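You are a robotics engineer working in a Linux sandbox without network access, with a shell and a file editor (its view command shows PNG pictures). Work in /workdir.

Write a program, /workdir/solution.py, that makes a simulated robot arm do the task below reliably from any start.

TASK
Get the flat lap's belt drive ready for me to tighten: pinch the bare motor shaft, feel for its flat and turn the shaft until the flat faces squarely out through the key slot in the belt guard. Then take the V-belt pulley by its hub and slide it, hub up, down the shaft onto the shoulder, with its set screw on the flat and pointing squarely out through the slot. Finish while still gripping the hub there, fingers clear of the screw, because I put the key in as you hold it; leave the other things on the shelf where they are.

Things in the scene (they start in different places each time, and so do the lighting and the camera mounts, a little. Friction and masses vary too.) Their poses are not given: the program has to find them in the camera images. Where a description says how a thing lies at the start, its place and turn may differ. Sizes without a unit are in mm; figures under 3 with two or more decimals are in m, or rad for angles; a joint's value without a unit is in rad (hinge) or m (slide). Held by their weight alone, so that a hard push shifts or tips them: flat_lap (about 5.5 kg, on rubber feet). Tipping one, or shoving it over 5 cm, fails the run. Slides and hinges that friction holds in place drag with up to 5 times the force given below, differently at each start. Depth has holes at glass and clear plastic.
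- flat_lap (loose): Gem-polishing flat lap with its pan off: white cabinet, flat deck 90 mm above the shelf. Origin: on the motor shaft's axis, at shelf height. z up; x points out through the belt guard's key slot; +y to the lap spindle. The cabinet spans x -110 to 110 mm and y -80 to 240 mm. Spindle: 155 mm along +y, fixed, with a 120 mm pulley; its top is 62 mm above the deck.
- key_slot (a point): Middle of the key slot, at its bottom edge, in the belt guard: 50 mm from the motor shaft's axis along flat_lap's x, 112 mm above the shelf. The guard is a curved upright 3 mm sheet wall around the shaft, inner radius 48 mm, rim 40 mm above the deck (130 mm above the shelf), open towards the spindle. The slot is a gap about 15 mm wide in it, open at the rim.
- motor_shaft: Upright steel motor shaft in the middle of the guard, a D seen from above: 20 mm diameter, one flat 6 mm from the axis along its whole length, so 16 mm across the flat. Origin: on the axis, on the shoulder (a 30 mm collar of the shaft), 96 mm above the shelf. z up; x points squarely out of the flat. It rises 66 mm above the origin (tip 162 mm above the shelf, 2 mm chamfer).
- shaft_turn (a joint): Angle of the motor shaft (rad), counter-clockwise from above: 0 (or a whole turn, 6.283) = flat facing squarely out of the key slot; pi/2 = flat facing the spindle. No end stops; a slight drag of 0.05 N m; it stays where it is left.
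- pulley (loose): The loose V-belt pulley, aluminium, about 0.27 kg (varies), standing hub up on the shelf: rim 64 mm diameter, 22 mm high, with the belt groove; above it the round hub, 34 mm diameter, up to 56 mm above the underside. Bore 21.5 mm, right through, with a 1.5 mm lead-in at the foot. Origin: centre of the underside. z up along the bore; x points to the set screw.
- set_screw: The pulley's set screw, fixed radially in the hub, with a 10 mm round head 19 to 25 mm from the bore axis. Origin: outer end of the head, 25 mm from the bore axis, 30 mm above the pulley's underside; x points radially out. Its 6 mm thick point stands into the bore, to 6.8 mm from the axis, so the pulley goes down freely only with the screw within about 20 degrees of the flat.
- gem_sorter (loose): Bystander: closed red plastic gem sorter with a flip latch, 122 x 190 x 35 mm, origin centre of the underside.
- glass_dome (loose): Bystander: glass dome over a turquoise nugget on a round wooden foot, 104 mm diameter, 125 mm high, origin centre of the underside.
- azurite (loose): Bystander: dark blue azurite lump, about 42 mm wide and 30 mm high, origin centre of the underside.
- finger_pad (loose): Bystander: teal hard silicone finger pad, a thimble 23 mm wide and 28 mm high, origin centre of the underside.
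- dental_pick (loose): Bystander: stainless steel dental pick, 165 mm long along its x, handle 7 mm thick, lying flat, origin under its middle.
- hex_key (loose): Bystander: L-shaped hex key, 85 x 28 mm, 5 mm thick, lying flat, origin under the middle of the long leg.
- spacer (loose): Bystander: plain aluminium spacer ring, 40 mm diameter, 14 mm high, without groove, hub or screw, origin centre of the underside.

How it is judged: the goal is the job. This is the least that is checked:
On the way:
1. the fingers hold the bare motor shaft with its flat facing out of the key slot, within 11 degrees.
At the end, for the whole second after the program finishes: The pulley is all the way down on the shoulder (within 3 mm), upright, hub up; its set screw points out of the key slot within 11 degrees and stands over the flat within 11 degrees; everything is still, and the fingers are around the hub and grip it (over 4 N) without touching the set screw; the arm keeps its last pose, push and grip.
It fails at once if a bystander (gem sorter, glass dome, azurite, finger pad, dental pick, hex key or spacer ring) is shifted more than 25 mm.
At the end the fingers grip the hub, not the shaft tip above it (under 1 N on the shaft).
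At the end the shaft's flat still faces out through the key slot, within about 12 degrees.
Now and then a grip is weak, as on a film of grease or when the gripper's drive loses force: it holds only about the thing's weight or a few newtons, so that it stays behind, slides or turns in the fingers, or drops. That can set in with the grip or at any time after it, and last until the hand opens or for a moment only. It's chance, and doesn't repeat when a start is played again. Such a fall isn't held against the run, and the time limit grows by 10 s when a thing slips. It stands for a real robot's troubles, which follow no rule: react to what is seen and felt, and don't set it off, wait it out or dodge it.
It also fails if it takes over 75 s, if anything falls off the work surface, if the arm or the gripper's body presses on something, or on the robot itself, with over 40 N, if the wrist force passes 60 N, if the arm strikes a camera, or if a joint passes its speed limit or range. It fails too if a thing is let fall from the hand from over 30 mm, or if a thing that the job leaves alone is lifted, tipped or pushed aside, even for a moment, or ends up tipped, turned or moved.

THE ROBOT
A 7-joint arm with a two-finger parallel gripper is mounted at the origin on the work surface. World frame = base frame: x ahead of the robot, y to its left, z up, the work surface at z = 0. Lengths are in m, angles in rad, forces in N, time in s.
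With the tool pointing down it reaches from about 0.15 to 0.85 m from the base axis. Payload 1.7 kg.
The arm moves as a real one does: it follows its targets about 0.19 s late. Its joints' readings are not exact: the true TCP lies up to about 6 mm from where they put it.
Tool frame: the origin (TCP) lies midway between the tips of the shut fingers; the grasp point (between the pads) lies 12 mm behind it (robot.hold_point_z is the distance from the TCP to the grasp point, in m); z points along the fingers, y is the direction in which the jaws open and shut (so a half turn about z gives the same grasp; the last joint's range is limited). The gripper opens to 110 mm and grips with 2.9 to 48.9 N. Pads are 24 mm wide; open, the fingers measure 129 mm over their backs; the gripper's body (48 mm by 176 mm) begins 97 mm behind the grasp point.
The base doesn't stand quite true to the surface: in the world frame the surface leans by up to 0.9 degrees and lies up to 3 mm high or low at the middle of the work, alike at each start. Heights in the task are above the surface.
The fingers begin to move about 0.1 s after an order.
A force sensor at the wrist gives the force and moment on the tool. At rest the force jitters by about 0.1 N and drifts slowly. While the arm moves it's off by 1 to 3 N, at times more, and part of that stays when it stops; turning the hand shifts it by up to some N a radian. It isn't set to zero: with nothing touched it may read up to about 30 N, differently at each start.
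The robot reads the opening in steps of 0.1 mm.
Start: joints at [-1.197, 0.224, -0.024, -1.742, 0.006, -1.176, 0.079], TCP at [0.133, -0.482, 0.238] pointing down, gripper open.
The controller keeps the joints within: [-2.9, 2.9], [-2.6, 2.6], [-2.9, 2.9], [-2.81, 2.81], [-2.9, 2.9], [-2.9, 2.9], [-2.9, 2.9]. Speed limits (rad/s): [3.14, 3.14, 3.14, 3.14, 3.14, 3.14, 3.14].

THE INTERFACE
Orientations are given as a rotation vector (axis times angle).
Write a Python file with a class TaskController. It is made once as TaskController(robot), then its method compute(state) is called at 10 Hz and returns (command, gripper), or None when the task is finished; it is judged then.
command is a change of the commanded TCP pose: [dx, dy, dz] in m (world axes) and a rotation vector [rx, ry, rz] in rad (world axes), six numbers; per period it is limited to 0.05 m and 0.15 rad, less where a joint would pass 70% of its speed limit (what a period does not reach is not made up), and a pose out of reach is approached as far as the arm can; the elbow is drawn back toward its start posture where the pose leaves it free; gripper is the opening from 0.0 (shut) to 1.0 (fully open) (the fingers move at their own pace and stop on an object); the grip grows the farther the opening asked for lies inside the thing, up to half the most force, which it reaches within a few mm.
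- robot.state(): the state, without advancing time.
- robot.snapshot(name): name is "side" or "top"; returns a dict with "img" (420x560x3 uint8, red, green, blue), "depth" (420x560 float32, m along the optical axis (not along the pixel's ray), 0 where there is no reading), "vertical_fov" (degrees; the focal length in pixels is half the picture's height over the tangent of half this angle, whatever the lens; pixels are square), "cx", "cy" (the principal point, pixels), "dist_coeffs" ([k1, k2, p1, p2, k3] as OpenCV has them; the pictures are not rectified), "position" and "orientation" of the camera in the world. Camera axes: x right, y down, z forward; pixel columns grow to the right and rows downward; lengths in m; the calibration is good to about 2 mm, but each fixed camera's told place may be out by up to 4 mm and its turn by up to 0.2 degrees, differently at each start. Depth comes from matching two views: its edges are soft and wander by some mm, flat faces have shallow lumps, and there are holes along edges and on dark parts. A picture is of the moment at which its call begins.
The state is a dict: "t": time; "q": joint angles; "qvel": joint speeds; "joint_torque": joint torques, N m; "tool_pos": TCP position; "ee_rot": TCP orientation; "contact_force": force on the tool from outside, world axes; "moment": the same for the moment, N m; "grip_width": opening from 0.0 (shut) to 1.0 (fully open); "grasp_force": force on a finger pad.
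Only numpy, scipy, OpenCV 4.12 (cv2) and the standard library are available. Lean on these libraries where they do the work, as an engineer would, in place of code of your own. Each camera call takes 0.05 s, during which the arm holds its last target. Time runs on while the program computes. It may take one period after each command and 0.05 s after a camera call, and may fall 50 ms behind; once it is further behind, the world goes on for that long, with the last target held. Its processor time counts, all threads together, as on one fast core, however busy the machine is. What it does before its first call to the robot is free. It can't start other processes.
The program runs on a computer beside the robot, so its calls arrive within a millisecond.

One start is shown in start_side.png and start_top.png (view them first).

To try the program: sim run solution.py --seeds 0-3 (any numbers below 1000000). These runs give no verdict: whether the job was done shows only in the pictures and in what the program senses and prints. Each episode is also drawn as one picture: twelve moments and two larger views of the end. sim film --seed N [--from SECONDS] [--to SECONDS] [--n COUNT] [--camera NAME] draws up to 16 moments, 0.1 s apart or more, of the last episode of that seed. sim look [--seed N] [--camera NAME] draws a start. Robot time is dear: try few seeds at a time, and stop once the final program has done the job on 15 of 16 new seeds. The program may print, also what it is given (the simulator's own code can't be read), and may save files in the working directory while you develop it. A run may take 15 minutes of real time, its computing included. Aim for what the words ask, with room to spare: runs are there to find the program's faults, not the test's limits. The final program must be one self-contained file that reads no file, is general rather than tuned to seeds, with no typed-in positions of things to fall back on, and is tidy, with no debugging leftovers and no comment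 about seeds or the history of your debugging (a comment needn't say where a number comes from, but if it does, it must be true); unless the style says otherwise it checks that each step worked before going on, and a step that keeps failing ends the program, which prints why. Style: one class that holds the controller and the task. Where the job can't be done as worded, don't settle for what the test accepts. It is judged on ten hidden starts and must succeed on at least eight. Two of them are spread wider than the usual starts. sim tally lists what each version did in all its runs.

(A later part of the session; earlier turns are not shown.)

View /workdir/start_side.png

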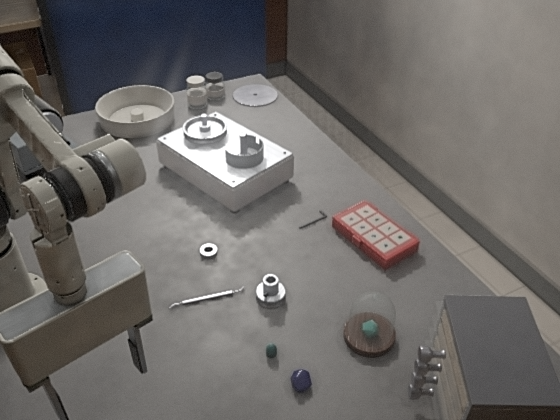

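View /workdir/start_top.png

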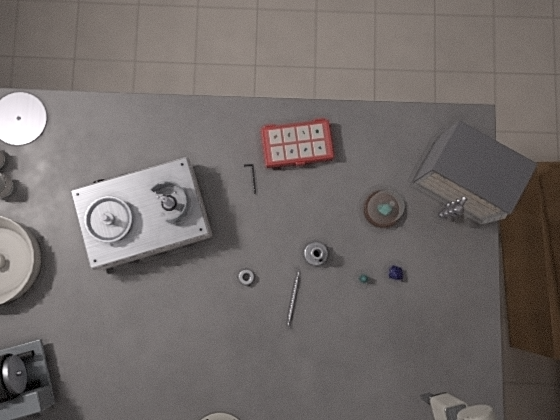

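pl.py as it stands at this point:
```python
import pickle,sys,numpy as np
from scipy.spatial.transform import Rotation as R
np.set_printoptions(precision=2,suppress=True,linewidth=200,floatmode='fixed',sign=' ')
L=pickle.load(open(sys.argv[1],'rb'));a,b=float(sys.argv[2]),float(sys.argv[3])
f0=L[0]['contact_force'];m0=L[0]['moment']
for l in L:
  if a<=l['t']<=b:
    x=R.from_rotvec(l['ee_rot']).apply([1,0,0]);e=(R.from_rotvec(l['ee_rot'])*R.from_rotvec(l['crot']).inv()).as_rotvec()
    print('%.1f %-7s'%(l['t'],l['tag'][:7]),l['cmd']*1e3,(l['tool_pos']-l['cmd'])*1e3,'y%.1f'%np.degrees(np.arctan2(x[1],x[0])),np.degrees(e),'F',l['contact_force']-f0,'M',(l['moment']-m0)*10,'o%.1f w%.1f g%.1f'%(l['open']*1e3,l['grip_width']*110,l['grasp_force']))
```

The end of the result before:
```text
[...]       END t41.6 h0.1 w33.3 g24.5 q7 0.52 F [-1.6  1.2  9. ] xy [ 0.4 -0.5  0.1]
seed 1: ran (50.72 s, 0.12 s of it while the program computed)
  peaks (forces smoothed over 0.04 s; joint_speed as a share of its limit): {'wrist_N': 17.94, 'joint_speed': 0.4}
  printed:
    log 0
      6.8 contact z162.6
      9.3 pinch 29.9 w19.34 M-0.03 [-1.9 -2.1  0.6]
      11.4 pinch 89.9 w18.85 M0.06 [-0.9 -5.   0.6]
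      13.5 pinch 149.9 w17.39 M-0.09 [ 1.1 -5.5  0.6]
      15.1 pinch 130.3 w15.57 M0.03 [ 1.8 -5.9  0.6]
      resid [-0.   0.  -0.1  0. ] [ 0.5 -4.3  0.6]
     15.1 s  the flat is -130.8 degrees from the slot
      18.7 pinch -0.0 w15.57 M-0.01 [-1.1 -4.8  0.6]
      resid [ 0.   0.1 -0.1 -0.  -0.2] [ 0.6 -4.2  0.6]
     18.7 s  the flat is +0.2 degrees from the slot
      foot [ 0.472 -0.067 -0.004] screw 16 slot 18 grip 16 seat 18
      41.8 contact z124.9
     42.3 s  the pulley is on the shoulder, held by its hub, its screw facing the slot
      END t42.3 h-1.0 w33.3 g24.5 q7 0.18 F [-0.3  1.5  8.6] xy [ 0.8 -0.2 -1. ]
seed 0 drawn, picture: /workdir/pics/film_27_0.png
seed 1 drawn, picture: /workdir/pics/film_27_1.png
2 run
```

View /workdir/pics/film_27_0.png

```bash
cd /workdir; ls -la data | tail -5; python3 pl.py data/run000.pkl 18.5 43 | cut -c1-190
```

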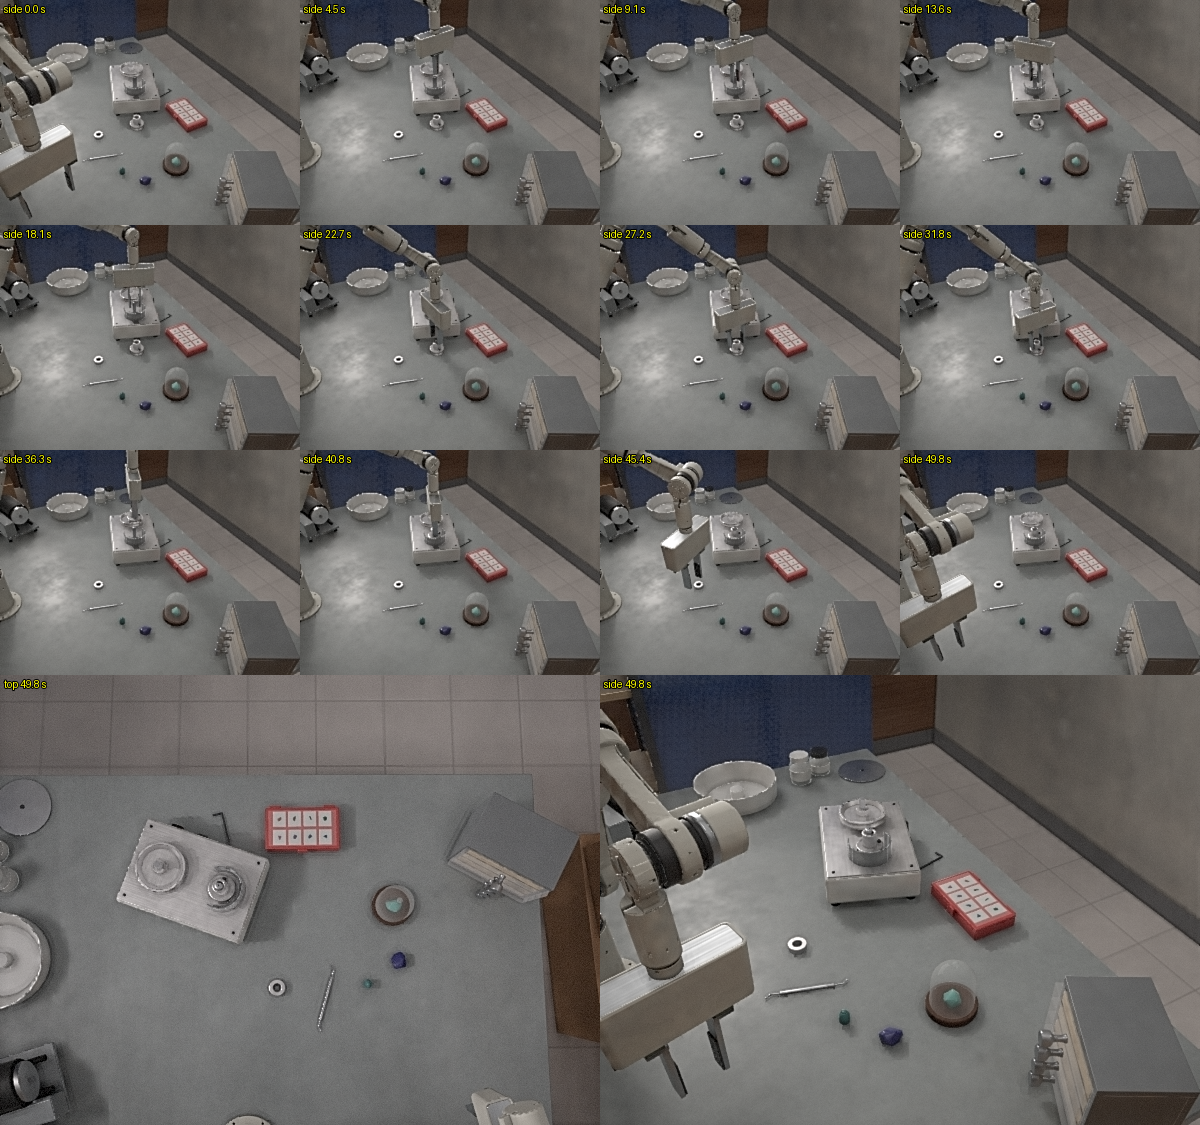

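```text
-rw-r--r-- 1 agent agent 13174639 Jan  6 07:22 cap14.pkl
-rw-r--r-- 1 agent agent 13174639 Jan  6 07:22 cap15.pkl
-rw-r--r-- 1 agent agent   213457 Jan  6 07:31 log.pkl
-rw-r--r-- 1 agent agent 26347954 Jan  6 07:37 pic000.pkl
-rw-r--r-- 1 agent agent   308767 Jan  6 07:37 run000.pkl
18.5         [ 625.02   62.30  135.33] [-1.94  0.36  0.14] y70.7 [ 0.08  0.29 -0.03] F [-12.54 -12.35   2.53] M [-4.91 10.25 -2.24] o0.0 w15.6 g24.5
18.6         [ 625.02   62.30  135.33] [-1.93  0.34  0.13] y70.7 [ 0.05  0.26 -0.00] F [-11.81 -11.89   3.33] M [-3.16  8.87 -2.39] o54.0 w15.6 g24.5
18.7         [ 625.02   62.30  135.33] [-1.92  0.34  0.12] y70.7 [ 0.05  0.26 -0.00] F [-11.71 -11.53   3.45] M [-3.14  9.23 -2.34] o54.0 w15.6 g24.5
18.8         [ 625.02   62.30  135.33] [ 0.41 -0.27  0.36] y70.8 [ 0.02 -0.09  0.03] F [ -6.26 -12.30   0.34] M [-5.92 -2.17 -1.58] o54.0 w25.4 g0.0
18.9         [ 625.02   62.30  135.33] [ 0.56 -0.50  0.32] y70.7 [ 0.03 -0.09 -0.01] F [ -6.68 -12.90   0.03] M [-5.95 -1.90 -1.48] o54.0 w40.7 g0.0
19.0         [ 625.03   62.26  140.75] [ 0.40 -0.39 -5.23] y70.7 [ 0.04 -0.07 -0.01] F [ -6.96 -12.97  -0.22] M [-5.96 -1.85 -1.62] o54.0 w52.1 g0.0
19.1         [ 625.06   62.17  151.59] [  0.32  -0.22 -15.97] y70.7 [ 0.04 -0.06 -0.00] F [ -6.89 -13.18  -0.06] M [-5.86 -1.96 -1.60] o54.0 w53.8 g0.0
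19.2         [ 625.09   62.04  167.86] [ -0.25  -0.13 -30.76] y70.7 [ 0.03  0.09 -0.00] F [ -7.32 -12.84  -0.18] M [-5.99 -1.93 -1.64] o54.0 w54.0 g0.0
19.3         [ 625.13   61.87  189.54] [ -0.56  -0.02 -45.94] y70.7 [ 0.02  0.17 -0.00] F [ -7.86 -13.26  -0.82] M [-5.90 -1.81 -1.63] o54.0 w54.0 g0.0
19.4         [ 625.17   61.74  205.81] [ -0.30   0.02 -49.44] y70.7 [ 0.02  0.12 -0.00] F [ -7.30 -13.29  -1.74] M [-5.89 -2.05 -1.60] o54.0 w54.0 g0.0
19.5         [ 625.19   61.65  216.65] [  0.13   0.00 -42.48] y70.7 [ 0.02  0.04 -0.00] F [ -6.61 -13.60   0.41] M [-5.98 -1.88 -1.69] o54.0 w54.0 g0.0
19.6         [ 625.20   61.60  222.07] [  0.76  -0.04 -29.42] y70.7 [ 0.04 -0.09 -0.01] F [ -6.44 -11.92  -1.17] M [-5.88 -1.76 -1.66] o54.0 w54.0 g0.0
19.7         [ 623.42   57.55  222.04] [  2.76   3.93 -14.64] y70.7 [ 0.05 -0.17  1.83] F [ -7.26 -13.36   0.46] M [-5.91 -1.85 -1.57] o54.0 w54.0 g0.0
19.8         [ 619.87   49.44  221.99] [ 6.06 11.91 -5.31] y70.7 [ 0.06 -0.19  5.47] F [ -6.72 -12.93   0.03] M [-5.90 -1.87 -1.54] o54.0 w54.0 g0.0
19.9         [ 614.54   37.28  221.90] [10.27 22.42 -1.43] y69.7 [ 0.08 -0.18 10.07] F [ -7.40 -12.91  -0.10] M [-5.64 -1.75 -1.62] o54.0 w54.0 g0.0
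20.0         [ 607.44   21.07  221.78] [ 15.39  33.41   0.17] y67.3 [ 0.09 -0.21 15.02] F [ -6.77 -11.92  -0.57] M [-5.68 -1.87 -1.61] o54.0 w54.0 g0.0
20.1         [ 600.33    4.86  221.67] [ 18.10  40.49   0.47] y63.2 [ 0.09 -0.14 18.27] F [ -5.93 -13.29  -0.15] M [-5.80 -1.52 -1.56] o54.0 w54.0 g0.0
20.2         [593.23 -11.36 221.55] [ 19.54  44.21   0.55] y57.4 [ 0.08 -0.13 19.86] F [ -8.96 -11.34   1.05] M [-5.69 -1.22 -1.50] o54.0 w54.0 g0.0
20.3         [586.12 -27.57 221.43] [ 19.98  45.65   0.67] y50.7 [ 0.06 -0.13 20.46] F [-7.82 -9.22 -0.80] M [-5.69 -0.87 -1.59] o54.0 w54.0 g0.0
20.4         [579.02 -43.78 221.32] [ 20.15  45.94   0.78] y43.5 [ 0.05 -0.14 20.65] F [-8.68 -8.76  0.17] M [-5.61 -0.41 -1.50] o54.0 w54.0 g0.0
20.5         [571.92 -60.00 221.20] [ 20.23  46.00   0.84] y36.2 [ 0.05 -0.14 20.71] F [-10.45  -9.38  -0.36] M [-5.30 -0.04 -1.49] o54.0 w54.0 g0.0
20.6         [566.59 -72.16 221.11] [ 18.51  41.97   0.84] y28.8 [ 0.04 -0.13 18.89] F [-7.48 -7.54 -0.94] M [-5.08  0.24 -1.36] o54.0 w54.0 g0.0
20.7         [563.03 -80.26 221.06] [ 15.02  33.91   0.80] y21.6 [ 0.03 -0.11 15.29] F [-8.60 -7.55 -2.00] M [-4.91  0.67 -1.37] o54.0 w54.0 g0.0
20.8         [561.26 -84.32 221.03] [ 10.40  23.33   0.78] y15.1 [-0.00 -0.07 10.67] F [-10.31  -6.89   0.19] M [-4.81  0.92 -1.34] o54.0 w54.0 g0.0
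20.9         [561.25 -84.27 215.43] [  5.49  12.11   6.33] y10.1 [-0.02 -0.03  5.69] F [-8.86 -6.34 -0.97] M [-4.60  1.11 -1.32] o54.0 w54.0 g0.0
21.0         [561.22 -84.18 204.23] [  2.36   4.76  17.38] y6.8 [-0.03 -0.02  2.42] F [-9.70 -4.97  0.10] M [-4.38  1.22 -1.22] o54.0 w54.0 g0.0
21.1         [561.19 -84.05 187.44] [  1.25   1.09  31.95] y5.3 [-0.04 -0.12  0.85] F [-7.40 -4.57  1.21] M [-4.01  1.15 -1.11] o54.0 w54.0 g0.0
21.2         [561.14 -83.87 165.05] [ 0.81 -0.75 47.84] y4.6 [-0.04 -0.22  0.21] F [-8.25 -5.68  1.55] M [-4.12  1.22 -1.05] o54.0 w54.0 g0.0
21.3         [561.10 -83.69 142.65] [ 0.80 -0.71 57.21] y4.5 [-0.01 -0.20  0.06] F [-9.17 -4.46  0.01] M [-3.96  1.26 -1.12] o54.0 w54.0 g0.0
21.4         [561.05 -83.50 120.26] [ 0.75 -0.86 61.35] y4.5 [-0.03 -0.15  0.03] F [-8.70 -2.75  1.02] M [-3.97  1.10 -1.04] o54.0 w54.0 g0.0
21.5         [561.01 -83.32  97.87] [ 0.55 -0.93 62.53] y4.4 [-0.03 -0.09 -0.03] F [-9.44 -4.20 -0.72] M [-4.01  1.07 -1.10] o54.0 w54.0 g0.0
21.6         [560.97 -83.19  81.07] [ 0.43 -0.89 57.21] y4.4 [-0.03 -0.05 -0.04] F [-8.51 -3.41  0.04] M [-4.10  1.19 -1.07] o54.0 w54.0 g0.0
21.7         [560.95 -83.10  69.88] [ 0.31 -0.79 46.20] y4.4 [-0.03 -0.03 -0.04] F [-9.10 -5.29 -0.55] M [-4.00  1.06 -1.18] o54.0 w54.0 g0.0
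21.8         [560.94 -83.05  64.28] [-0.18 -0.63 31.74] y4.4 [-0.02  0.04 -0.04] F [-8.06 -4.02 -0.47] M [-3.98  1.04 -1.19] o54.0 w54.0 g0.0
21.9         [560.94 -83.05  64.28] [-0.57 -0.44 16.29] y4.4 [-0.01  0.08 -0.04] F [-8.39 -4.77  1.29] M [-4.08  1.08 -1.11] o54.0 w54.0 g0.0
22.0         [560.94 -83.05  64.28] [-0.53 -0.10  6.41] y4.4 [ 0.04  0.07 -0.03] F [-8.44 -3.98 -0.00] M [-4.01  1.15 -1.05] o54.0 w54.0 g0.0
22.1         [560.94 -83.05  64.28] [-0.28 -0.01  2.17] y4.4 [ 0.05  0.02 -0.04] F [-8.37 -4.86  0.08] M [-4.05  1.01 -1.06] o54.0 w54.0 g0.0
22.2         [560.94 -83.05  64.28] [ 0.21 -0.20  1.25] y4.4 [ 0.02 -0.06 -0.02] F [-8.36 -4.77  0.01] M [-3.99  1.05 -1.05] o54.0 w54.0 g0.0
22.3         [560.94 -83.05  64.28] [ 0.30 -0.27  0.78] y4.4 [ 0.01 -0.07 -0.02] F [-8.53 -4.52  0.14] M [-4.07  1.11 -1.03] o54.0 w54.0 g0.0
22.4         [560.94 -83.05  64.28] [ 0.16 -0.28  0.34] y4.4 [ 0.01 -0.04 -0.01] F [-8.54 -4.53  0.11] M [-3.98  1.09 -1.18] o54.0 w54.0 g0.0
22.5         [560.94 -83.05  64.28] [ 0.00 -0.29 -0.05] y4.4 [ 0.01 -0.01 -0.01] F [-8.64 -4.40  0.40] M [-4.03  1.08 -1.09] o54.0 w54.0 g0.0
22.6         [560.94 -83.05  64.28] [-0.10 -0.29 -0.30] y4.4 [ 0.01  0.02 -0.00] F [-8.87 -4.53  0.20] M [-3.98  1.13 -1.02] o54.0 w54.0 g0.0
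22.7         [560.94 -83.05  64.28] [-0.07 -0.30 -0.18] y4.4 [ 0.00  0.00 -0.00] F [-8.27 -4.48  0.27] M [-4.10  1.03 -1.12] o54.0 w54.0 g0.0
22.8         [560.94 -83.05  64.28] [-0.00 -0.31  0.01] y4.4 [ 0.00 -0.02 -0.00] F [-8.77 -4.64  0.17] M [-3.94  1.18 -1.15] o54.0 w54.0 g0.0
22.9         [560.94 -83.05  64.28] [ 0.03 -0.31  0.13] y4.4 [ 0.00 -0.03 -0.00] F [-8.70 -4.35  0.21] M [-4.03  1.16 -1.11] o54.0 w54.0 g0.0
23.0         [560.94 -83.05  64.28] [ 0.05 -0.31  0.20] y4.4 [ 0.00 -0.03 -0.00] F [-8.67 -4.37  0.20] M [-4.07  1.10 -1.07] o54.0 w54.0 g0.0
23.1         [560.94 -83.05  64.28] [ 0.05 -0.31  0.22] y4.4 [ 0.00 -0.04 -0.00] F [-8.54 -4.57  0.17] M [-3.98  1.09 -1.08] o54.0 w54.0 g0.0
23.2         [560.94 -83.05  64.28] [ 0.05 -0.31  0.23] y4.4 [ 0.00 -0.04 -0.00] F [-8.49 -4.56  0.05] M [-4.09  1.21 -1.17] o54.0 w54.0 g0.0
23.3         [560.94 -83.05  64.28] [ 0.05 -0.31  0.24] y4.4 [ 0.00 -0.04 -0.00] F [-8.54 -4.41  0.13] M [-3.97  1.12 -1.07] o54.0 w54.0 g0.0
23.4         [560.94 -83.05  64.28] [ 0.05 -0.31  0.24] y4.4 [ 0.00 -0.04 -0.00] F [-8.69 -4.56  0.22] M [-3.95  1.04 -1.14] o54.0 w54.0 g0.0
23.5         [560.93 -83.02  59.95] [ 0.06 -0.34  4.57] y4.4 [ 0.00 -0.04 -0.00] F [-8.48 -4.61  0.22] M [-4.06  1.11 -1.15] o54.0 w54.0 g0.0
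23.6         [560.92 -82.98  55.61] [ 0.12 -0.39  8.83] y4.4 [-0.00 -0.05 -0.00] F [-8.44 -4.50  0.13] M [-3.97  1.06 -1.16] o54.0 w54.0 g0.0
23.7         [560.91 -82.95  51.28] [ 0.61 -0.45 12.23] y4.4 [-0.01 -0.17  0.00] F [-9.18 -4.75  0.80] M [-4.13  1.17 -1.21] o54.0 w54.0 g0.0
23.8         [560.90 -82.91  46.95] [ 0.59 -0.44 13.11] y4.4 [-0.01 -0.17 -0.00] F [-7.88 -4.43  0.09] M [-4.00  1.22 -1.12] o54.0 w54.0 g0.0
23.9         [560.89 -82.88  42.61] [ 0.27 -0.40 12.77] y4.4 [-0.00 -0.10 -0.00] F [-8.11 -5.19  0.13] M [-4.04  1.17 -1.12] o54.0 w54.0 g0.0
24.0         [560.89 -82.84  38.28] [ 0.11 -0.40 12.44] y4.4 [-0.00 -0.06 -0.00] F [-9.06 -4.47  0.24] M [-3.97  1.28 -1.08] o54.0 w54.0 g0.0
24.1         [560.89 -82.84  38.28] [ 0.07 -0.37  7.96] y4.4 [-0.00 -0.04 -0.00] F [-8.20 -3.86  0.18] M [-4.02  1.05 -1.13] o54.0 w54.0 g0.0
24.2         [560.89 -82.84  38.28] [ 0.01 -0.33  3.67] y4.4 [ 0.00 -0.03 -0.00] F [-8.56 -4.74  0.26] M [-4.10  1.16 -1.04] o54.0 w54.0 g0.0
24.3         [560.89 -82.84  38.28] [-0.24 -0.28  1.06] y4.4 [ 0.01  0.01 -0.00] F [-8.49 -4.91 -0.03] M [-4.22  1.06 -1.08] o54.0 w54.0 g0.0
24.4         [560.89 -82.84  38.28] [-0.04 -0.31  0.47] y4.4 [ 0.00 -0.02 -0.00] F [-8.64 -4.56  0.30] M [-4.02  0.97 -1.20] o44.0 w54.0 g0.0
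24.5         [560.89 -82.84  38.28] [ 0.09 -0.33  0.33] y4.4 [-0.00 -0.04 -0.00] F [-8.62 -5.03  0.44] M [-4.04  1.03 -1.03] o40.0 w54.0 g0.0
24.6         [560.89 -82.84  38.28] [ 0.05 -0.31  0.17] y4.4 [-0.00 -0.03 -0.00] F [-8.31 -4.58  0.48] M [-3.98  1.12 -1.17] o36.0 w46.3 g0.0
24.7         [560.89 -82.84  38.28] [-0.01 -0.30  0.03] y4.4 [ 0.00 -0.02  0.00] F [-8.70 -4.80  0.22] M [-4.09  1.10 -1.04] o32.0 w40.9 g0.0
24.8         [560.89 -82.84  38.28] [-0.06 -0.30 -0.11] y4.4 [ 0.00 -0.00 -0.00] F [-8.93 -4.60  0.27] M [-4.00  1.20 -1.09] o0.0 w36.7 g0.0
24.9         [560.89 -82.84  38.28] [-0.07 -0.47 -0.16] y4.4 [-0.01  0.00 -0.00] F [-9.47 -4.69  2.45] M [-4.23  2.46 -0.91] o0.0 w33.1 g24.5
25.0         [560.89 -82.84  38.28] [-0.07 -0.47 -0.15] y4.4 [-0.01  0.00 -0.00] F [-9.11 -4.90  1.41] M [-4.57  1.47 -1.07] o0.0 w33.1 g24.5
25.1         [560.89 -82.84  38.28] [-0.07 -0.47 -0.14] y4.4 [-0.01 -0.00 -0.00] F [-8.64 -5.19  0.16] M [-5.19  0.95 -1.06] o54.0 w33.1 g24.4
25.2         [560.89 -82.84  38.28] [-0.09 -0.44 -0.14] y4.4 [-0.01 -0.01 -0.01] F [-8.33 -5.17 -0.13] M [-5.28  0.75 -1.12] o54.0 w33.1 g24.4
25.3         [560.89 -82.84  38.28] [-0.03 -0.13 -0.04] y4.4 [ 0.02 -0.02 -0.00] F [-8.61 -4.75  0.48] M [-4.03  1.09 -1.11] o54.0 w43.1 g0.0
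25.4         [560.89 -82.84  38.28] [ 0.06 -0.11  0.11] y4.4 [ 0.01 -0.05  1.88] F [-8.72 -4.33  0.16] M [-4.06  1.02 -0.97] o54.0 w52.5 g0.0
25.5         [560.89 -82.84  38.28] [ 0.07 -0.17  0.19] y4.3 [ 0.02 -0.08  5.54] F [-8.41 -5.05  0.31] M [-4.14  1.18 -1.00] o54.0 w53.8 g0.0
25.6         [560.89 -82.84  38.28] [-0.00 -0.10  0.22] y3.5 [ 0.02 -0.12 10.28] F [-8.13 -5.03 -0.15] M [-4.05  1.03 -1.03] o54.0 w54.0 g0.0
25.7         [560.89 -82.84  38.28] [-0.47 -0.16  0.53] y1.0 [ 0.05 -0.19 15.28] F [-9.27 -4.23  0.23] M [-3.86  1.34 -1.01] o54.0 w54.0 g0.0
25.8         [560.89 -82.84  38.28] [-0.23 -0.37  0.74] y-3.3 [ 0.04 -0.27 18.57] F [-8.29 -4.00  0.22] M [-3.68  1.24 -0.90] o54.0 w54.0 g0.0
25.9         [560.89 -82.84  38.28] [-0.24 -0.38  0.74] y-9.2 [ 0.04 -0.28 20.13] F [-7.52 -2.95  0.54] M [-3.25  1.44 -0.89] o54.0 w54.0 g0.0
26.0         [560.89 -82.84  38.28] [-0.27 -0.42  0.69] y-16.1 [ 0.03 -0.28 20.71] F [-8.04 -2.82  0.54] M [-2.78  1.48 -0.80] o54.0 w54.0 g0.0
26.1         [560.89 -82.84  38.28] [-0.29 -0.39  0.64] y-23.4 [ 0.03 -0.27 20.91] F [-5.57 -2.56  0.95] M [-2.53  1.47 -0.75] o54.0 w54.0 g0.0
26.2         [560.89 -82.84  38.28] [-0.30 -0.35  0.61] y-30.8 [ 0.03 -0.26 20.98] F [-5.87 -1.67 -0.70] M [-2.06  1.48 -0.47] o54.0 w54.0 g0.0
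26.3         [560.89 -82.84  38.28] [-0.31 -0.34  0.59] y-38.3 [ 0.02 -0.25 21.00] F [-4.55 -0.45 -0.50] M [-1.70  1.23 -0.42] o54.0 w54.0 g0.0
26.4         [560.89 -82.84  38.28] [-0.32 -0.33  0.57] y-45.8 [ 0.02 -0.25 21.01] F [-2.87 -1.04  0.08] M [-1.25  1.21 -0.37] o54.0 w54.0 g0.0
26.5         [560.89 -82.84  38.28] [-0.33 -0.33  0.56] y-53.3 [ 0.02 -0.24 21.01] F [-2.41  0.78  0.23] M [-0.87  0.96 -0.19] o54.0 w54.0 g0.0
26.6         [560.89 -82.84  38.28] [-0.34 -0.33  0.54] y-60.8 [ 0.02 -0.22 19.13] F [-2.35  1.04  1.37] M [-0.53  0.74 -0.07] o54.0 w54.0 g0.0
26.7         [560.89 -82.84  38.28] [-0.34 -0.34  0.53] y-68.2 [ 0.01 -0.19 15.47] F [-1.47  0.26 -0.17] M [-0.27  0.42 -0.00] o54.0 w54.0 g0.0
26.8         [560.89 -82.84  38.28] [-0.33 -0.41  0.51] y-74.8 [-0.01 -0.14 10.82] F [-1.02 -0.29 -0.45] M [-0.05  0.08  0.06] o54.0 w54.0 g0.0
26.9         [560.89 -82.84  38.28] [-0.31 -0.39  0.50] y-79.8 [-0.02 -0.10  5.78] F [ 0.33  0.80 -0.43] M [ 0.10 -0.18  0.09] o54.0 w54.0 g0.0
27.0         [560.89 -82.84  38.28] [-0.30 -0.37  0.49] y-83.1 [-0.03 -0.07  2.47] F [ 0.77 -0.68  0.39] M [ 0.31 -0.29  0.10] o54.0 w54.0 g0.0
27.1         [560.89 -82.84  38.28] [-0.27 -0.51  0.31] y-84.8 [-0.04 -0.03  0.81] F [ 1.87  0.01 -0.24] M [ 0.21 -0.46  0.19] o54.0 w54.0 g0.0
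27.2         [560.89 -82.84  38.28] [ 0.10 -0.25  0.22] y-85.3 [-0.05  0.02  0.28] F [ 1.00 -0.32  0.13] M [ 0.40 -0.34  0.10] o54.0 w54.0 g0.0
27.3         [560.89 -82.84  38.28] [ 0.19 -0.08  0.17] y-85.5 [-0.03  0.01  0.10] F [ 1.53 -0.24 -0.19] M [ 0.37 -0.43  0.20] o54.0 w54.0 g0.0
27.4         [560.89 -82.84  38.28] [ 0.07 -0.20  0.19] y-85.5 [-0.03  0.01  0.03] F [ 1.34 -0.45  0.28] M [ 0.27 -0.43  0.23] o54.0 w54.0 g0.0
27.5         [560.89 -82.84  38.28] [ 0.05 -0.30  0.23] y-85.6 [-0.03  0.01  0.00] F [ 1.79  0.07  0.28] M [ 0.42 -0.51  0.07] o54.0 w54.0 g0.0
27.6         [560.89 -82.84  38.28] [ 0.05 -0.33  0.24] y-85.6 [-0.03  0.00 -0.01] F [ 1.37 -0.29  0.13] M [ 0.35 -0.44  0.26] o54.0 w54.0 g0.0
27.7         [560.89 -82.84  38.28] [ 0.04 -0.33  0.24] y-85.6 [-0.04  0.00 -0.01] F [ 1.29 -0.16  0.31] M [ 0.37 -0.50  0.21] o54.0 w54.0 g0.0
27.8         [560.89 -82.84  38.28] [ 0.04 -0.33  0.24] y-85.6 [-0.04  0.00 -0.00] F [ 1.69 -0.12  0.20] M [ 0.25 -0.50  0.15] o54.0 w54.0 g0.0
27.9         [560.89 -82.84  38.28] [ 0.04 -0.32  0.23] y-85.6 [-0.04  0.00 -0.00] F [ 1.53 -0.40  0.04] M [ 0.25 -0.54  0.21] o54.0 w54.0 g0.0
28.0         [560.89 -82.84  38.28] [ 0.04 -0.32  0.23] y-85.6 [-0.04  0.00 -0.00] F [ 1.44 -0.52  0.08] M [ 0.33 -0.36  0.19] o54.0 w54.0 g0.0
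28.1         [560.89 -82.84  38.28] [ 0.04 -0.32  0.23] y-85.6 [-0.04  0.00 -0.00] F [ 1.43 -0.25 -0.07] M [ 0.29 -0.49  0.14] o54.0 w54.0 g0.0
28.2         [560.89 -82.84  38.28] [ 0.04 -0.31  0.23] y-85.6 [-0.04  0.00 -0.00] F [ 1.61 -0.02  0.01] M [ 0.33 -0.44  0.24] o54.0 w54.0 g0.0
28.3         [560.89 -82.84  38.28] [ 0.04 -0.32  0.23] y-85.6 [-0.04  0.00 -0.00] F [ 1.44 -0.32  0.07] M [ 0.32 -0.47  0.11] o54.0 w54.0 g0.0
28.4         [560.89 -82.84  38.28] [ 0.04 -0.31  0.23] y-85.6 [-0.04  0.00 -0.00] F [ 1.49 -0.23  0.21] M [ 0.36 -0.49  0.25] o54.0 w54.0 g0.0
28.5         [560.89 -82.84  38.28] [ 0.04 -0.32  0.23] y-85.6 [-0.04  0.00 -0.00] F [ 1.40 -0.23  0.08] M [ 0.32 -0.50  0.21] o54.0 w54.0 g0.0
28.6         [560.89 -82.84  38.28] [ 0.05 -0.31  0.23] y-85.6 [-0.04  0.00 -0.00] F [ 1.37 -0.23  0.01] M [ 0.38 -0.46  0.19] o54.0 w54.0 g0.0
< truncated lines 108-146 >
... 0.20 -0.01] F [ 1.88  0.71 -4.20] M [ 0.36 -0.63  0.17] o0.0 w33.3 g24.4
32.6         [561.08 -83.63 135.83] [ -0.86   0.31 -66.02] y-85.6 [-0.02  0.13 -0.00] F [ 1.15 -1.16 -3.04] M [ 0.34 -0.43  0.14] o0.0 w33.3 g24.4
32.7         [561.13 -83.83 160.17] [ -0.46   0.27 -67.30] y-85.6 [-0.03  0.07 -0.01] F [ 2.31 -0.77 -2.70] M [ 0.39 -0.43  0.17] o0.0 w33.3 g24.4
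32.8         [561.18 -84.02 184.51] [ -0.22   0.25 -67.54] y-85.6 [-0.03  0.02 -0.01] F [ 1.65 -0.84 -2.60] M [ 0.36 -0.39  0.29] o0.0 w33.3 g24.4
32.9         [561.22 -84.17 202.77] [ -0.16   0.20 -61.51] y-85.6 [-0.03  0.01 -0.01] F [ 2.33 -0.76 -3.89] M [ 0.35 -0.38  0.30] o0.0 w33.3 g24.4
33.0         [561.25 -84.27 214.94] [ -0.09   0.09 -49.49] y-85.6 [-0.03 -0.01 -0.01] F [ 0.51 -1.05 -3.33] M [ 0.41 -0.31  0.08] o0.0 w33.3 g24.4
33.1         [561.26 -84.32 221.03] [  0.19  -0.10 -33.70] y-85.6 [-0.04 -0.09 -0.01] F [ 2.78  0.75 -2.56] M [ 0.28 -0.42  0.17] o0.0 w33.3 g24.4
33.2         [563.03 -80.26 221.06] [ -1.53  -4.31 -16.91] y-85.6 [-0.05 -0.12 -1.85] F [ 3.26  0.88 -2.75] M [ 0.42 -0.36  0.07] o0.0 w33.3 g24.4
33.3         [566.59 -72.16 221.11] [ -5.11 -12.46  -6.23] y-85.5 [-0.06 -0.09 -5.49] F [ 1.57  0.30 -2.75] M [ 0.20 -0.21  0.17] o0.0 w33.3 g24.4
33.4         [571.91 -60.00 221.20] [ -9.79 -23.03  -1.84] y-84.6 [ -0.08   0.01 -10.09] F [ 1.12 -0.91 -2.78] M [-0.20 -0.26  0.06] o0.0 w33.3 g24.4
33.5         [579.02 -43.78 221.32] [-15.02 -34.26  -0.74] y-82.2 [ -0.08   0.12 -15.07] F [ 0.07 -0.07 -2.85] M [-0.02  0.07  0.12] o0.0 w33.3 g24.4
33.6         [586.12 -27.57 221.43] [-18.31 -42.19   0.14] y-78.2 [ -0.10   0.12 -18.38] F [ 1.42  0.03 -2.67] M [-0.52  0.34  0.03] o0.0 w33.3 g24.4
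33.7         [593.22 -11.35 221.55] [-19.72 -45.75   0.37] y-72.4 [ -0.10   0.12 -19.93] F [-0.45  0.37 -2.36] M [-0.52  0.43  0.04] o0.0 w33.3 g24.4
33.8         [ 600.32    4.86  221.67] [-20.03 -46.55   0.37] y-65.5 [ -0.08   0.13 -20.46] F [ 2.17 -0.53 -1.93] M [-0.32  0.60  0.11] o0.0 w33.3 g24.4
33.9         [ 607.43   21.08  221.78] [-20.10 -46.73   0.35] y-58.3 [ -0.07   0.13 -20.63] F [-1.23 -0.69 -1.50] M [-0.69  0.80 -0.12] o0.0 w33.3 g24.4
34.0         [ 614.53   37.29  221.90] [-20.11 -46.82   0.34] y-51.0 [ -0.07   0.13 -20.68] F [-2.97 -0.66 -0.57] M [-1.00  1.05 -0.12] o0.0 w33.3 g24.4
34.1         [ 619.85   49.45  221.99] [-18.31 -42.82   0.37] y-43.7 [ -0.07   0.11 -18.86] F [-3.60 -0.32 -2.14] M [-1.31  1.26 -0.38] o0.0 w33.3 g24.4
34.2         [ 623.41   57.56  222.04] [-14.77 -34.78   0.42] y-36.4 [ -0.06   0.08 -15.26] F [-5.47 -0.47 -3.61] M [-1.53  1.37 -0.39] o0.0 w33.3 g24.4
34.3         [ 625.18   61.61  222.07] [-10.20 -24.09   0.44] y-29.9 [ -0.01   0.03 -10.64] F [-6.36 -0.61 -4.49] M [-1.56  1.22 -0.57] o0.0 w33.3 g24.4
34.4         [ 625.18   61.62  221.33] [ -5.39 -12.80   1.19] y-24.9 [ 0.01 -0.01 -5.67] F [-6.74 -1.46 -3.23] M [-1.78  1.29 -0.65] o0.0 w33.3 g24.4
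34.5         [ 625.18   61.62  221.33] [-2.27 -5.50  1.17] y-21.7 [ 0.03 -0.03 -2.41] F [-6.24 -0.74 -2.52] M [-1.93  1.22 -0.56] o0.0 w33.3 g24.4
34.6         [ 625.18   61.62  221.33] [-0.80 -1.74  0.88] y-20.1 [ 0.04 -0.05 -0.82] F [-7.38 -2.14 -3.15] M [-2.09  1.50 -0.72] o0.0 w33.3 g24.4
34.7         [ 625.18   61.62  221.33] [-0.27 -0.64  0.57] y-19.5 [-0.04 -0.05 -0.19] F [-6.83 -2.08 -2.97] M [-2.56  1.45 -0.68] o0.0 w33.3 g24.4
34.8         [ 625.18   61.62  221.33] [-0.13 -0.79  0.46] y-19.3 [-0.06 -0.05 -0.06] F [-6.64 -1.91 -3.14] M [-2.73  1.48 -0.74] o0.0 w33.3 g24.4
34.9         [ 625.18   61.62  221.33] [-0.06 -0.71  0.41] y-19.3 [-0.05 -0.04 -0.02] F [-6.93 -1.87 -2.99] M [-2.58  1.51 -0.67] o0.0 w33.3 g24.4
35.0         [ 625.18   61.62  221.33] [-0.04 -0.52  0.35] y-19.3 [-0.04 -0.04 -0.00] F [-6.70 -2.09 -3.27] M [-2.66  1.42 -0.71] o0.0 w33.3 g24.4
35.1         [ 625.18   61.62  221.33] [-0.04 -0.40  0.29] y-19.3 [-0.03 -0.03  0.00] F [-6.58 -1.95 -3.23] M [-2.68  1.58 -0.77] o0.0 w33.3 g24.4
35.2         [ 625.18   61.62  221.33] [-0.04 -0.36  0.26] y-19.3 [-0.03 -0.02  0.01] F [-6.88 -1.90 -3.10] M [-2.68  1.51 -0.79] o0.0 w33.3 g24.4
35.3         [ 625.18   61.62  221.33] [-0.05 -0.34  0.25] y-19.3 [-0.02 -0.02  0.01] F [-7.18 -1.91 -2.91] M [-2.73  1.50 -0.80] o0.0 w33.3 g24.4
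35.4         [ 625.18   61.62  221.33] [-0.05 -0.33  0.24] y-19.3 [-0.02 -0.02  0.00] F [-6.93 -1.91 -2.92] M [-2.70  1.38 -0.72] o0.0 w33.3 g24.4
35.5         [ 625.18   61.62  221.33] [-0.06 -0.33  0.24] y-19.3 [-0.02 -0.02  0.00] F [-6.79 -1.97 -3.18] M [-2.68  1.54 -0.76] o0.0 w33.3 g24.4
35.6         [ 625.18   61.62  221.33] [-0.06 -0.33  0.23] y-19.3 [-0.02 -0.02  0.00] F [-6.87 -2.10 -3.22] M [-2.65  1.55 -0.76] o0.0 w33.3 g24.4
35.7         [ 625.18   61.62  221.33] [-0.07 -0.33  0.23] y-19.3 [-0.02 -0.01  0.00] F [-6.89 -2.17 -3.23] M [-2.75  1.54 -0.72] o0.0 w33.3 g24.4
35.8         [ 625.18   61.62  221.33] [-0.07 -0.33  0.24] y-19.3 [-0.02 -0.01  0.00] F [-6.63 -1.90 -3.11] M [-2.72  1.46 -0.76] o0.0 w33.3 g24.4
35.9         [ 625.18   61.62  221.33] [-0.08 -0.33  0.24] y-19.3 [-0.02 -0.01  0.00] F [-6.86 -2.18 -3.31] M [-2.72  1.47 -0.75] o0.0 w33.3 g24.4
36.0         [ 625.18   61.62  221.33] [-0.08 -0.33  0.24] y-19.3 [-0.02 -0.01  0.00] F [-6.87 -1.89 -3.11] M [-2.72  1.48 -0.73] o0.0 w33.3 g24.4
36.1         [ 625.18   61.62  221.33] [-0.07 -0.33  0.24] y-19.3 [-0.02 -0.01  0.00] F [-7.01 -2.03 -3.07] M [-2.84  1.61 -0.68] o0.0 w33.3 g24.4
36.2         [ 625.18   61.62  221.33] [ 0.01 -0.31  0.24] y-19.3 [-0.02 -0.03  0.00] F [-6.85 -2.27 -3.11] M [-2.74  1.49 -0.84] o0.0 w33.3 g24.4
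36.3         [ 625.18   61.62  221.33] [ 0.01 -0.31  0.24] y-19.3 [-0.02 -0.03  0.00] F [-6.79 -2.13 -2.93] M [-2.69  1.49 -0.75] o0.0 w33.3 g24.4
36.4         [ 625.18   61.62  221.33] [ 0.01 -0.31  0.24] y-19.3 [-0.02 -0.03  0.00] F [-6.91 -1.90 -3.26] M [-2.71  1.65 -0.73] o0.0 w33.3 g24.4
36.5         [ 625.18   61.61  221.57] [ 0.01 -0.31 -0.00] y-19.3 [-0.02 -0.03 -0.00] F [-6.83 -2.15 -3.04] M [-2.60  1.51 -0.70] o0.0 w33.3 g24.4
36.6         [ 625.18   61.63  219.12] [ 0.02 -0.33  2.45] y-19.3 [-0.02 -0.03  0.00] F [-6.82 -2.02 -3.23] M [-2.67  1.52 -0.72] o0.0 w33.3 g24.4
36.7         [ 625.17   61.65  216.67] [ 0.09 -0.34  4.95] y-19.3 [-0.02 -0.04 -0.00] F [-6.98 -2.05 -3.14] M [-2.61  1.64 -0.70] o0.0 w33.3 g24.4
36.8         [ 625.17   61.67  214.22] [ 0.55 -0.29  6.81] y-19.3 [-0.00 -0.10 -0.00] F [-7.00 -2.28 -3.09] M [-2.72  1.63 -0.67] o0.0 w33.3 g24.4
36.9         [ 625.16   61.69  211.77] [ 1.12 -0.22  7.74] y-19.3 [ 0.01 -0.17 -0.01] F [-6.18 -1.96 -3.28] M [-2.75  1.31 -0.68] o0.0 w33.3 g24.4
37.0         [ 625.16   61.71  209.32] [ 0.65 -0.27  7.46] y-19.3 [-0.00 -0.10 -0.00] F [-6.03 -1.96 -2.96] M [-2.71  1.51 -0.79] o0.0 w33.3 g24.4
37.1         [ 625.15   61.73  206.87] [ 0.33 -0.31  7.17] y-19.3 [-0.01 -0.06 -0.00] F [-6.95 -2.58 -3.07] M [-2.69  1.64 -0.76] o0.0 w33.3 g24.4
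37.2         [ 625.15   61.75  204.42] [ 0.23 -0.33  7.10] y-19.3 [-0.01 -0.05 -0.00] F [-6.48 -2.60 -3.02] M [-2.77  1.47 -0.74] o0.0 w33.3 g24.4
37.3         [ 625.14   61.77  201.97] [ 0.18 -0.34  7.09] y-19.3 [-0.01 -0.04 -0.00] F [-6.43 -2.44 -3.00] M [-2.72  1.57 -0.75] o0.0 w33.3 g24.4
37.4         [ 625.14   61.79  199.52] [ 0.14 -0.35  7.07] y-19.3 [-0.01 -0.04 -0.00] F [-6.42 -2.02 -2.99] M [-2.71  1.46 -0.77] o0.0 w33.3 g24.4
37.5         [ 625.13   61.81  197.07] [ 0.11 -0.35  7.06] y-19.3 [-0.01 -0.04  0.00] F [-6.67 -2.56 -3.50] M [-2.61  1.51 -0.71] o0.0 w33.3 g24.4
37.6         [ 625.13   61.83  194.62] [ 0.10 -0.35  7.05] y-19.3 [-0.01 -0.04 -0.00] F [-6.84 -2.09 -3.55] M [-2.59  1.58 -0.78] o0.0 w33.3 g24.4
37.7         [ 625.12   61.85  192.17] [ 0.09 -0.35  7.05] y-19.3 [-0.01 -0.04  0.00] F [-6.65 -2.12 -2.95] M [-2.73  1.60 -0.62] o0.0 w33.3 g24.4
37.8         [ 625.12   61.87  189.72] [ 0.08 -0.35  7.04] y-19.3 [-0.02 -0.04  0.00] F [-7.12 -1.97 -2.83] M [-2.70  1.53 -0.67] o0.0 w33.3 g24.4
37.9         [ 625.11   61.89  187.27] [ 0.08 -0.36  7.04] y-19.3 [-0.02 -0.04 -0.00] F [-6.90 -2.58 -2.53] M [-2.68  1.47 -0.81] o0.0 w33.3 g24.4
38.0         [ 625.11   61.91  184.82] [ 0.08 -0.35  7.04] y-19.3 [-0.02 -0.04  0.00] F [-6.85 -1.55 -2.80] M [-2.64  1.53 -0.75] o0.0 w33.3 g24.4
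38.1         [ 625.10   61.93  182.37] [ 0.08 -0.36  7.04] y-19.3 [-0.02 -0.04 -0.00] F [-7.02 -2.14 -2.58] M [-2.71  1.59 -0.74] o0.0 w33.3 g24.4
38.2         [ 625.10   61.95  179.92] [ 0.08 -0.36  7.04] y-19.3 [-0.02 -0.04  0.00] F [-6.53 -2.20 -2.73] M [-2.70  1.50 -0.71] o0.0 w33.3 g24.4
38.3         [ 625.09   61.97  177.47] [ 0.08 -0.35  7.04] y-19.3 [-0.01 -0.04  0.00] F [-6.66 -1.86 -3.18] M [-2.75  1.43 -0.69] o0.0 w33.3 g24.4
38.4         [ 625.09   61.99  175.02] [ 0.08 -0.35  7.04] y-19.3 [-0.02 -0.04  0.00] F [-6.75 -2.50 -2.82] M [-2.66  1.42 -0.78] o0.0 w33.3 g24.4
38.5         [ 625.08   62.01  172.57] [ 0.07 -0.36  7.04] y-19.3 [-0.02 -0.04  0.00] F [-7.03 -2.39 -2.88] M [-2.74  1.53 -0.73] o0.0 w33.3 g24.4
38.6         [ 625.08   62.03  170.12] [ 0.08 -0.36  7.04] y-19.3 [-0.02 -0.04  0.00] F [-7.25 -1.76 -3.21] M [-2.69  1.43 -0.71] o0.0 w33.3 g24.4
38.7         [ 625.07   62.05  167.67] [ 0.08 -0.36  7.04] y-19.3 [-0.02 -0.04  0.00] F [-6.54 -1.90 -3.24] M [-2.78  1.61 -0.83] o0.0 w33.3 g24.4
38.8         [ 625.07   62.07  165.22] [ 0.08 -0.36  7.04] y-19.3 [-0.02 -0.04 -0.00] F [-6.77 -1.84 -3.15] M [-2.71  1.47 -0.73] o0.0 w33.3 g24.4
38.9         [ 625.06   62.09  162.77] [ 0.08 -0.36  7.04] y-19.3 [-0.02 -0.04  0.00] F [-6.77 -2.37 -2.82] M [-2.70  1.40 -0.66] o0.0 w33.3 g24.4
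39.0         [ 625.06   62.11  160.32] [ 0.08 -0.36  7.04] y-19.3 [-0.02 -0.04  0.00] F [-6.62 -1.99 -3.05] M [-2.64  1.51 -0.66] o0.0 w33.3 g24.4
39.1         [ 625.05   62.13  157.87] [ 0.08 -0.36  7.04] y-19.3 [-0.02 -0.04  0.00] F [-6.92 -1.63 -3.44] M [-2.52  1.61 -0.72] o0.0 w33.3 g24.4
39.2         [ 625.05   62.15  155.42] [ 0.08 -0.36  7.04] y-19.3 [-0.02 -0.04  0.00] F [-7.30 -1.63 -3.21] M [-2.57  1.52 -0.73] o0.0 w33.3 g24.4
39.3         [ 625.04   62.17  152.97] [ 0.07 -0.36  7.04] y-19.3 [-0.02 -0.04 -0.00] F [-7.02 -1.83 -3.22] M [-2.72  1.52 -0.77] o0.0 w33.3 g24.4
39.4         [ 625.04   62.19  150.52] [ 0.08 -0.36  7.04] y-19.3 [-0.02 -0.04  0.00] F [-6.87 -2.15 -2.93] M [-2.55  1.56 -0.77] o0.0 w33.3 g24.4
39.5         [ 625.03   62.21  148.08] [ 0.08 -0.36  7.04] y-19.3 [-0.02 -0.04 -0.00] F [-7.24 -1.96 -3.34] M [-2.59  1.53 -0.67] o0.0 w33.3 g24.4
39.6         [ 625.03   62.23  145.63] [ 0.08 -0.36  7.04] y-19.3 [-0.02 -0.04 -0.00] F [-6.47 -1.48 -2.91] M [-2.56  1.58 -0.74] o0.0 w33.3 g24.4
39.7         [ 625.02   62.25  143.18] [ 0.08 -0.36  7.04] y-19.3 [-0.02 -0.04  0.00] F [-6.40 -2.19 -3.17] M [-2.63  1.55 -0.80] o0.0 w33.3 g24.4
39.8         [ 625.02   62.27  140.73] [ 0.08 -0.36  7.04] y-19.3 [-0.02 -0.04 -0.00] F [-7.58 -2.61 -3.21] M [-2.67  1.47 -0.82] o0.0 w33.3 g24.4
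39.9         [ 625.01   62.29  138.28] [ 0.08 -0.36  7.04] y-19.3 [-0.02 -0.04  0.00] F [-6.45 -2.10 -2.46] M [-2.67  1.59 -0.68] o0.0 w33.3 g24.4
40.0         [ 625.01   62.31  135.83] [ 0.08 -0.36  7.04] y-19.3 [-0.02 -0.04  0.00] F [-6.94 -1.93 -3.19] M [-2.60  1.46 -0.76] o0.0 w33.3 g24.4
40.1         [ 625.00   62.33  133.38] [ 0.08 -0.36  7.04] y-19.3 [-0.02 -0.04  0.00] F [-7.11 -2.16 -3.05] M [-2.74  1.59 -0.70] o0.0 w33.3 g24.4
40.2         [ 625.00   62.35  130.93] [ 0.07 -0.36  7.04] y-19.3 [-0.02 -0.04 -0.00] F [-6.59 -1.95 -2.83] M [-2.69  1.49 -0.68] o0.0 w33.3 g24.4
40.3         [ 624.99   62.37  128.48] [ 0.08 -0.36  7.04] y-19.3 [-0.02 -0.04 -0.00] F [-6.76 -1.48 -3.39] M [-2.70  1.61 -0.71] o0.0 w33.3 g24.4
40.4         [ 624.99   62.39  126.03] [ 0.08 -0.36  7.04] y-19.3 [-0.02 -0.04  0.00] F [-7.17 -1.75 -2.98] M [-2.72  1.56 -0.66] o0.0 w33.3 g24.4
40.5         [ 624.98   62.41  123.58] [ 0.08 -0.36  7.04] y-19.3 [-0.02 -0.04  0.00] F [-6.42 -2.34 -2.96] M [-2.67  1.54 -0.68] o0.0 w33.3 g24.4
40.6         [ 624.98   62.43  121.13] [ 0.08 -0.36  7.04] y-19.3 [-0.02 -0.04 -0.00] F [-6.85 -1.89 -3.35] M [-2.67  1.48 -0.79] o0.0 w33.3 g24.4
40.7         [ 624.97   62.45  118.68] [ 0.08 -0.36  7.04] y-19.3 [-0.02 -0.04 -0.00] F [-6.61 -2.58 -2.63] M [-2.66  1.49 -0.76] o0.0 w33.3 g24.4
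40.8         [ 625.11   62.05  122.77] [ 0.00 -0.01  0.70] y-19.3 [-0.02 -0.05  0.00] F [-7.90 -2.66  7.24] M [-2.94  4.27 -0.63] o0.0 w33.3 g24.4
40.9         [ 625.11   62.05  122.77] [ 0.36 -0.10  0.62] y-19.3 [-0.03 -0.12  0.00] F [-11.26  -1.41  11.17] M [-0.94 10.71 -0.55] o0.0 w33.3 g24.4
41.0         [ 625.11   62.05  122.77] [ 0.34 -0.10  0.63] y-19.3 [-0.03 -0.12  0.01] F [-10.60  -1.17  10.64] M [-0.62  8.88 -0.57] o0.0 w33.3 g24.4
41.1         [ 625.11   62.05  122.77] [ 0.31 -0.10  0.65] y-19.3 [-0.01 -0.11  0.01] F [-9.71 -1.29  9.04] M [-0.54  7.30 -0.63] o0.0 w33.3 g24.4
41.2         [ 625.11   62.05  122.77] [ 0.29 -0.10  0.67] y-19.3 [-0.01 -0.11  0.01] F [-9.19 -1.38  7.21] M [-0.51  6.09 -0.66] o0.0 w33.3 g24.4
41.3         [ 625.11   62.05  122.77] [ 0.28 -0.10  0.69] y-19.3 [-0.01 -0.11  0.02] F [-8.62 -1.17  6.26] M [-0.65  5.14 -0.67] o0.0 w33.3 g24.4
41.4         [ 625.11   62.05  122.77] [ 0.27 -0.09  0.70] y-19.3 [-0.01 -0.11  0.02] F [-8.39 -1.20  5.70] M [-0.63  4.48 -0.69] o0.0 w33.3 g24.4
41.5         [ 625.11   62.05  122.77] [ 0.25 -0.09  0.72] y-19.3 [-0.00 -0.11  0.02] F [-8.03 -1.19  4.77] M [-0.67  3.67 -0.63] o0.0 w33.3 g24.4
41.6         [ 625.11   62.05  122.77] [ 0.24 -0.09  0.73] y-19.3 [-0.00 -0.11  0.01] F [-7.74 -1.20  4.22] M [-0.52  3.38 -0.58] o0.0 w33.3 g24.4
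41.7         [ 625.11   62.05  122.77] [ 0.23 -0.09  0.74] y-19.3 [ 0.00 -0.11  0.01] F [-7.69 -1.39  3.26] M [-0.42  3.01 -0.68] o0.0 w33.3 g24.4
41.8         [ 625.11   62.05  122.77] [ 0.24 -0.10  0.72] y-19.3 [ 0.00 -0.11  0.01] F [-7.97 -0.95  4.13] M [-0.06  3.29 -0.61] o0.0 w33.3 g24.4
41.9         [ 625.11   62.05  122.77] [ 0.26 -0.10  0.71] y-19.3 [ 0.00 -0.09  0.01] F [-8.05 -0.91  5.09] M [ 0.40  3.75 -0.61] o0.0 w33.3 g24.5
42.0         [ 625.11   62.05  122.77] [ 0.26 -0.11  0.70] y-19.3 [ 0.00 -0.08  0.01] F [-8.21 -0.88  5.74] M [ 0.52  3.97 -0.65] o0.0 w33.3 g24.5
42.1         [ 625.11   62.05  122.77] [ 0.26 -0.11  0.70] y-19.3 [ 0.00 -0.08  0.01] F [-8.30 -0.92  5.74] M [ 0.52  4.17 -0.63] o0.0 w33.3 g24.5
42.2         [ 625.11   62.05  122.77] [ 0.26 -0.11  0.70] y-19.3 [ 0.00 -0.08  0.01] F [-8.05 -0.57  5.59] M [ 0.50  4.13 -0.60] o0.0 w33.3 g24.5
42.3         [ 625.11   62.05  122.77] [ 0.26 -0.11  0.70] y-19.3 [ 0.00 -0.08  0.01] F [-8.10 -0.75  5.62] M [ 0.40  4.06 -0.71] o0.0 w33.3 g24.5
42.4         [ 625.11   62.05  122.77] [ 0.27 -0.11  0.70] y-19.3 [ 0.00 -0.08  0.01] F [-8.14 -0.84  5.64] M [ 0.55  4.10 -0.62] o0.0 w33.3 g24.5
42.5         [ 625.11   62.05  122.77] [ 0.26 -0.11  0.70] y-19.3 [ 0.00 -0.08  0.01] F [-8.16 -0.98  5.62] M [ 0.48  4.14 -0.60] o0.0 w33.3 g24.5
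42.6         [ 625.11   62.05  122.77] [ 0.27 -0.10  0.70] y-19.3 [ 0.00 -0.08  0.01] F [-8.45 -0.86  5.80] M [ 0.44  4.10 -0.62] o50.0 w33.3 g24.5
```

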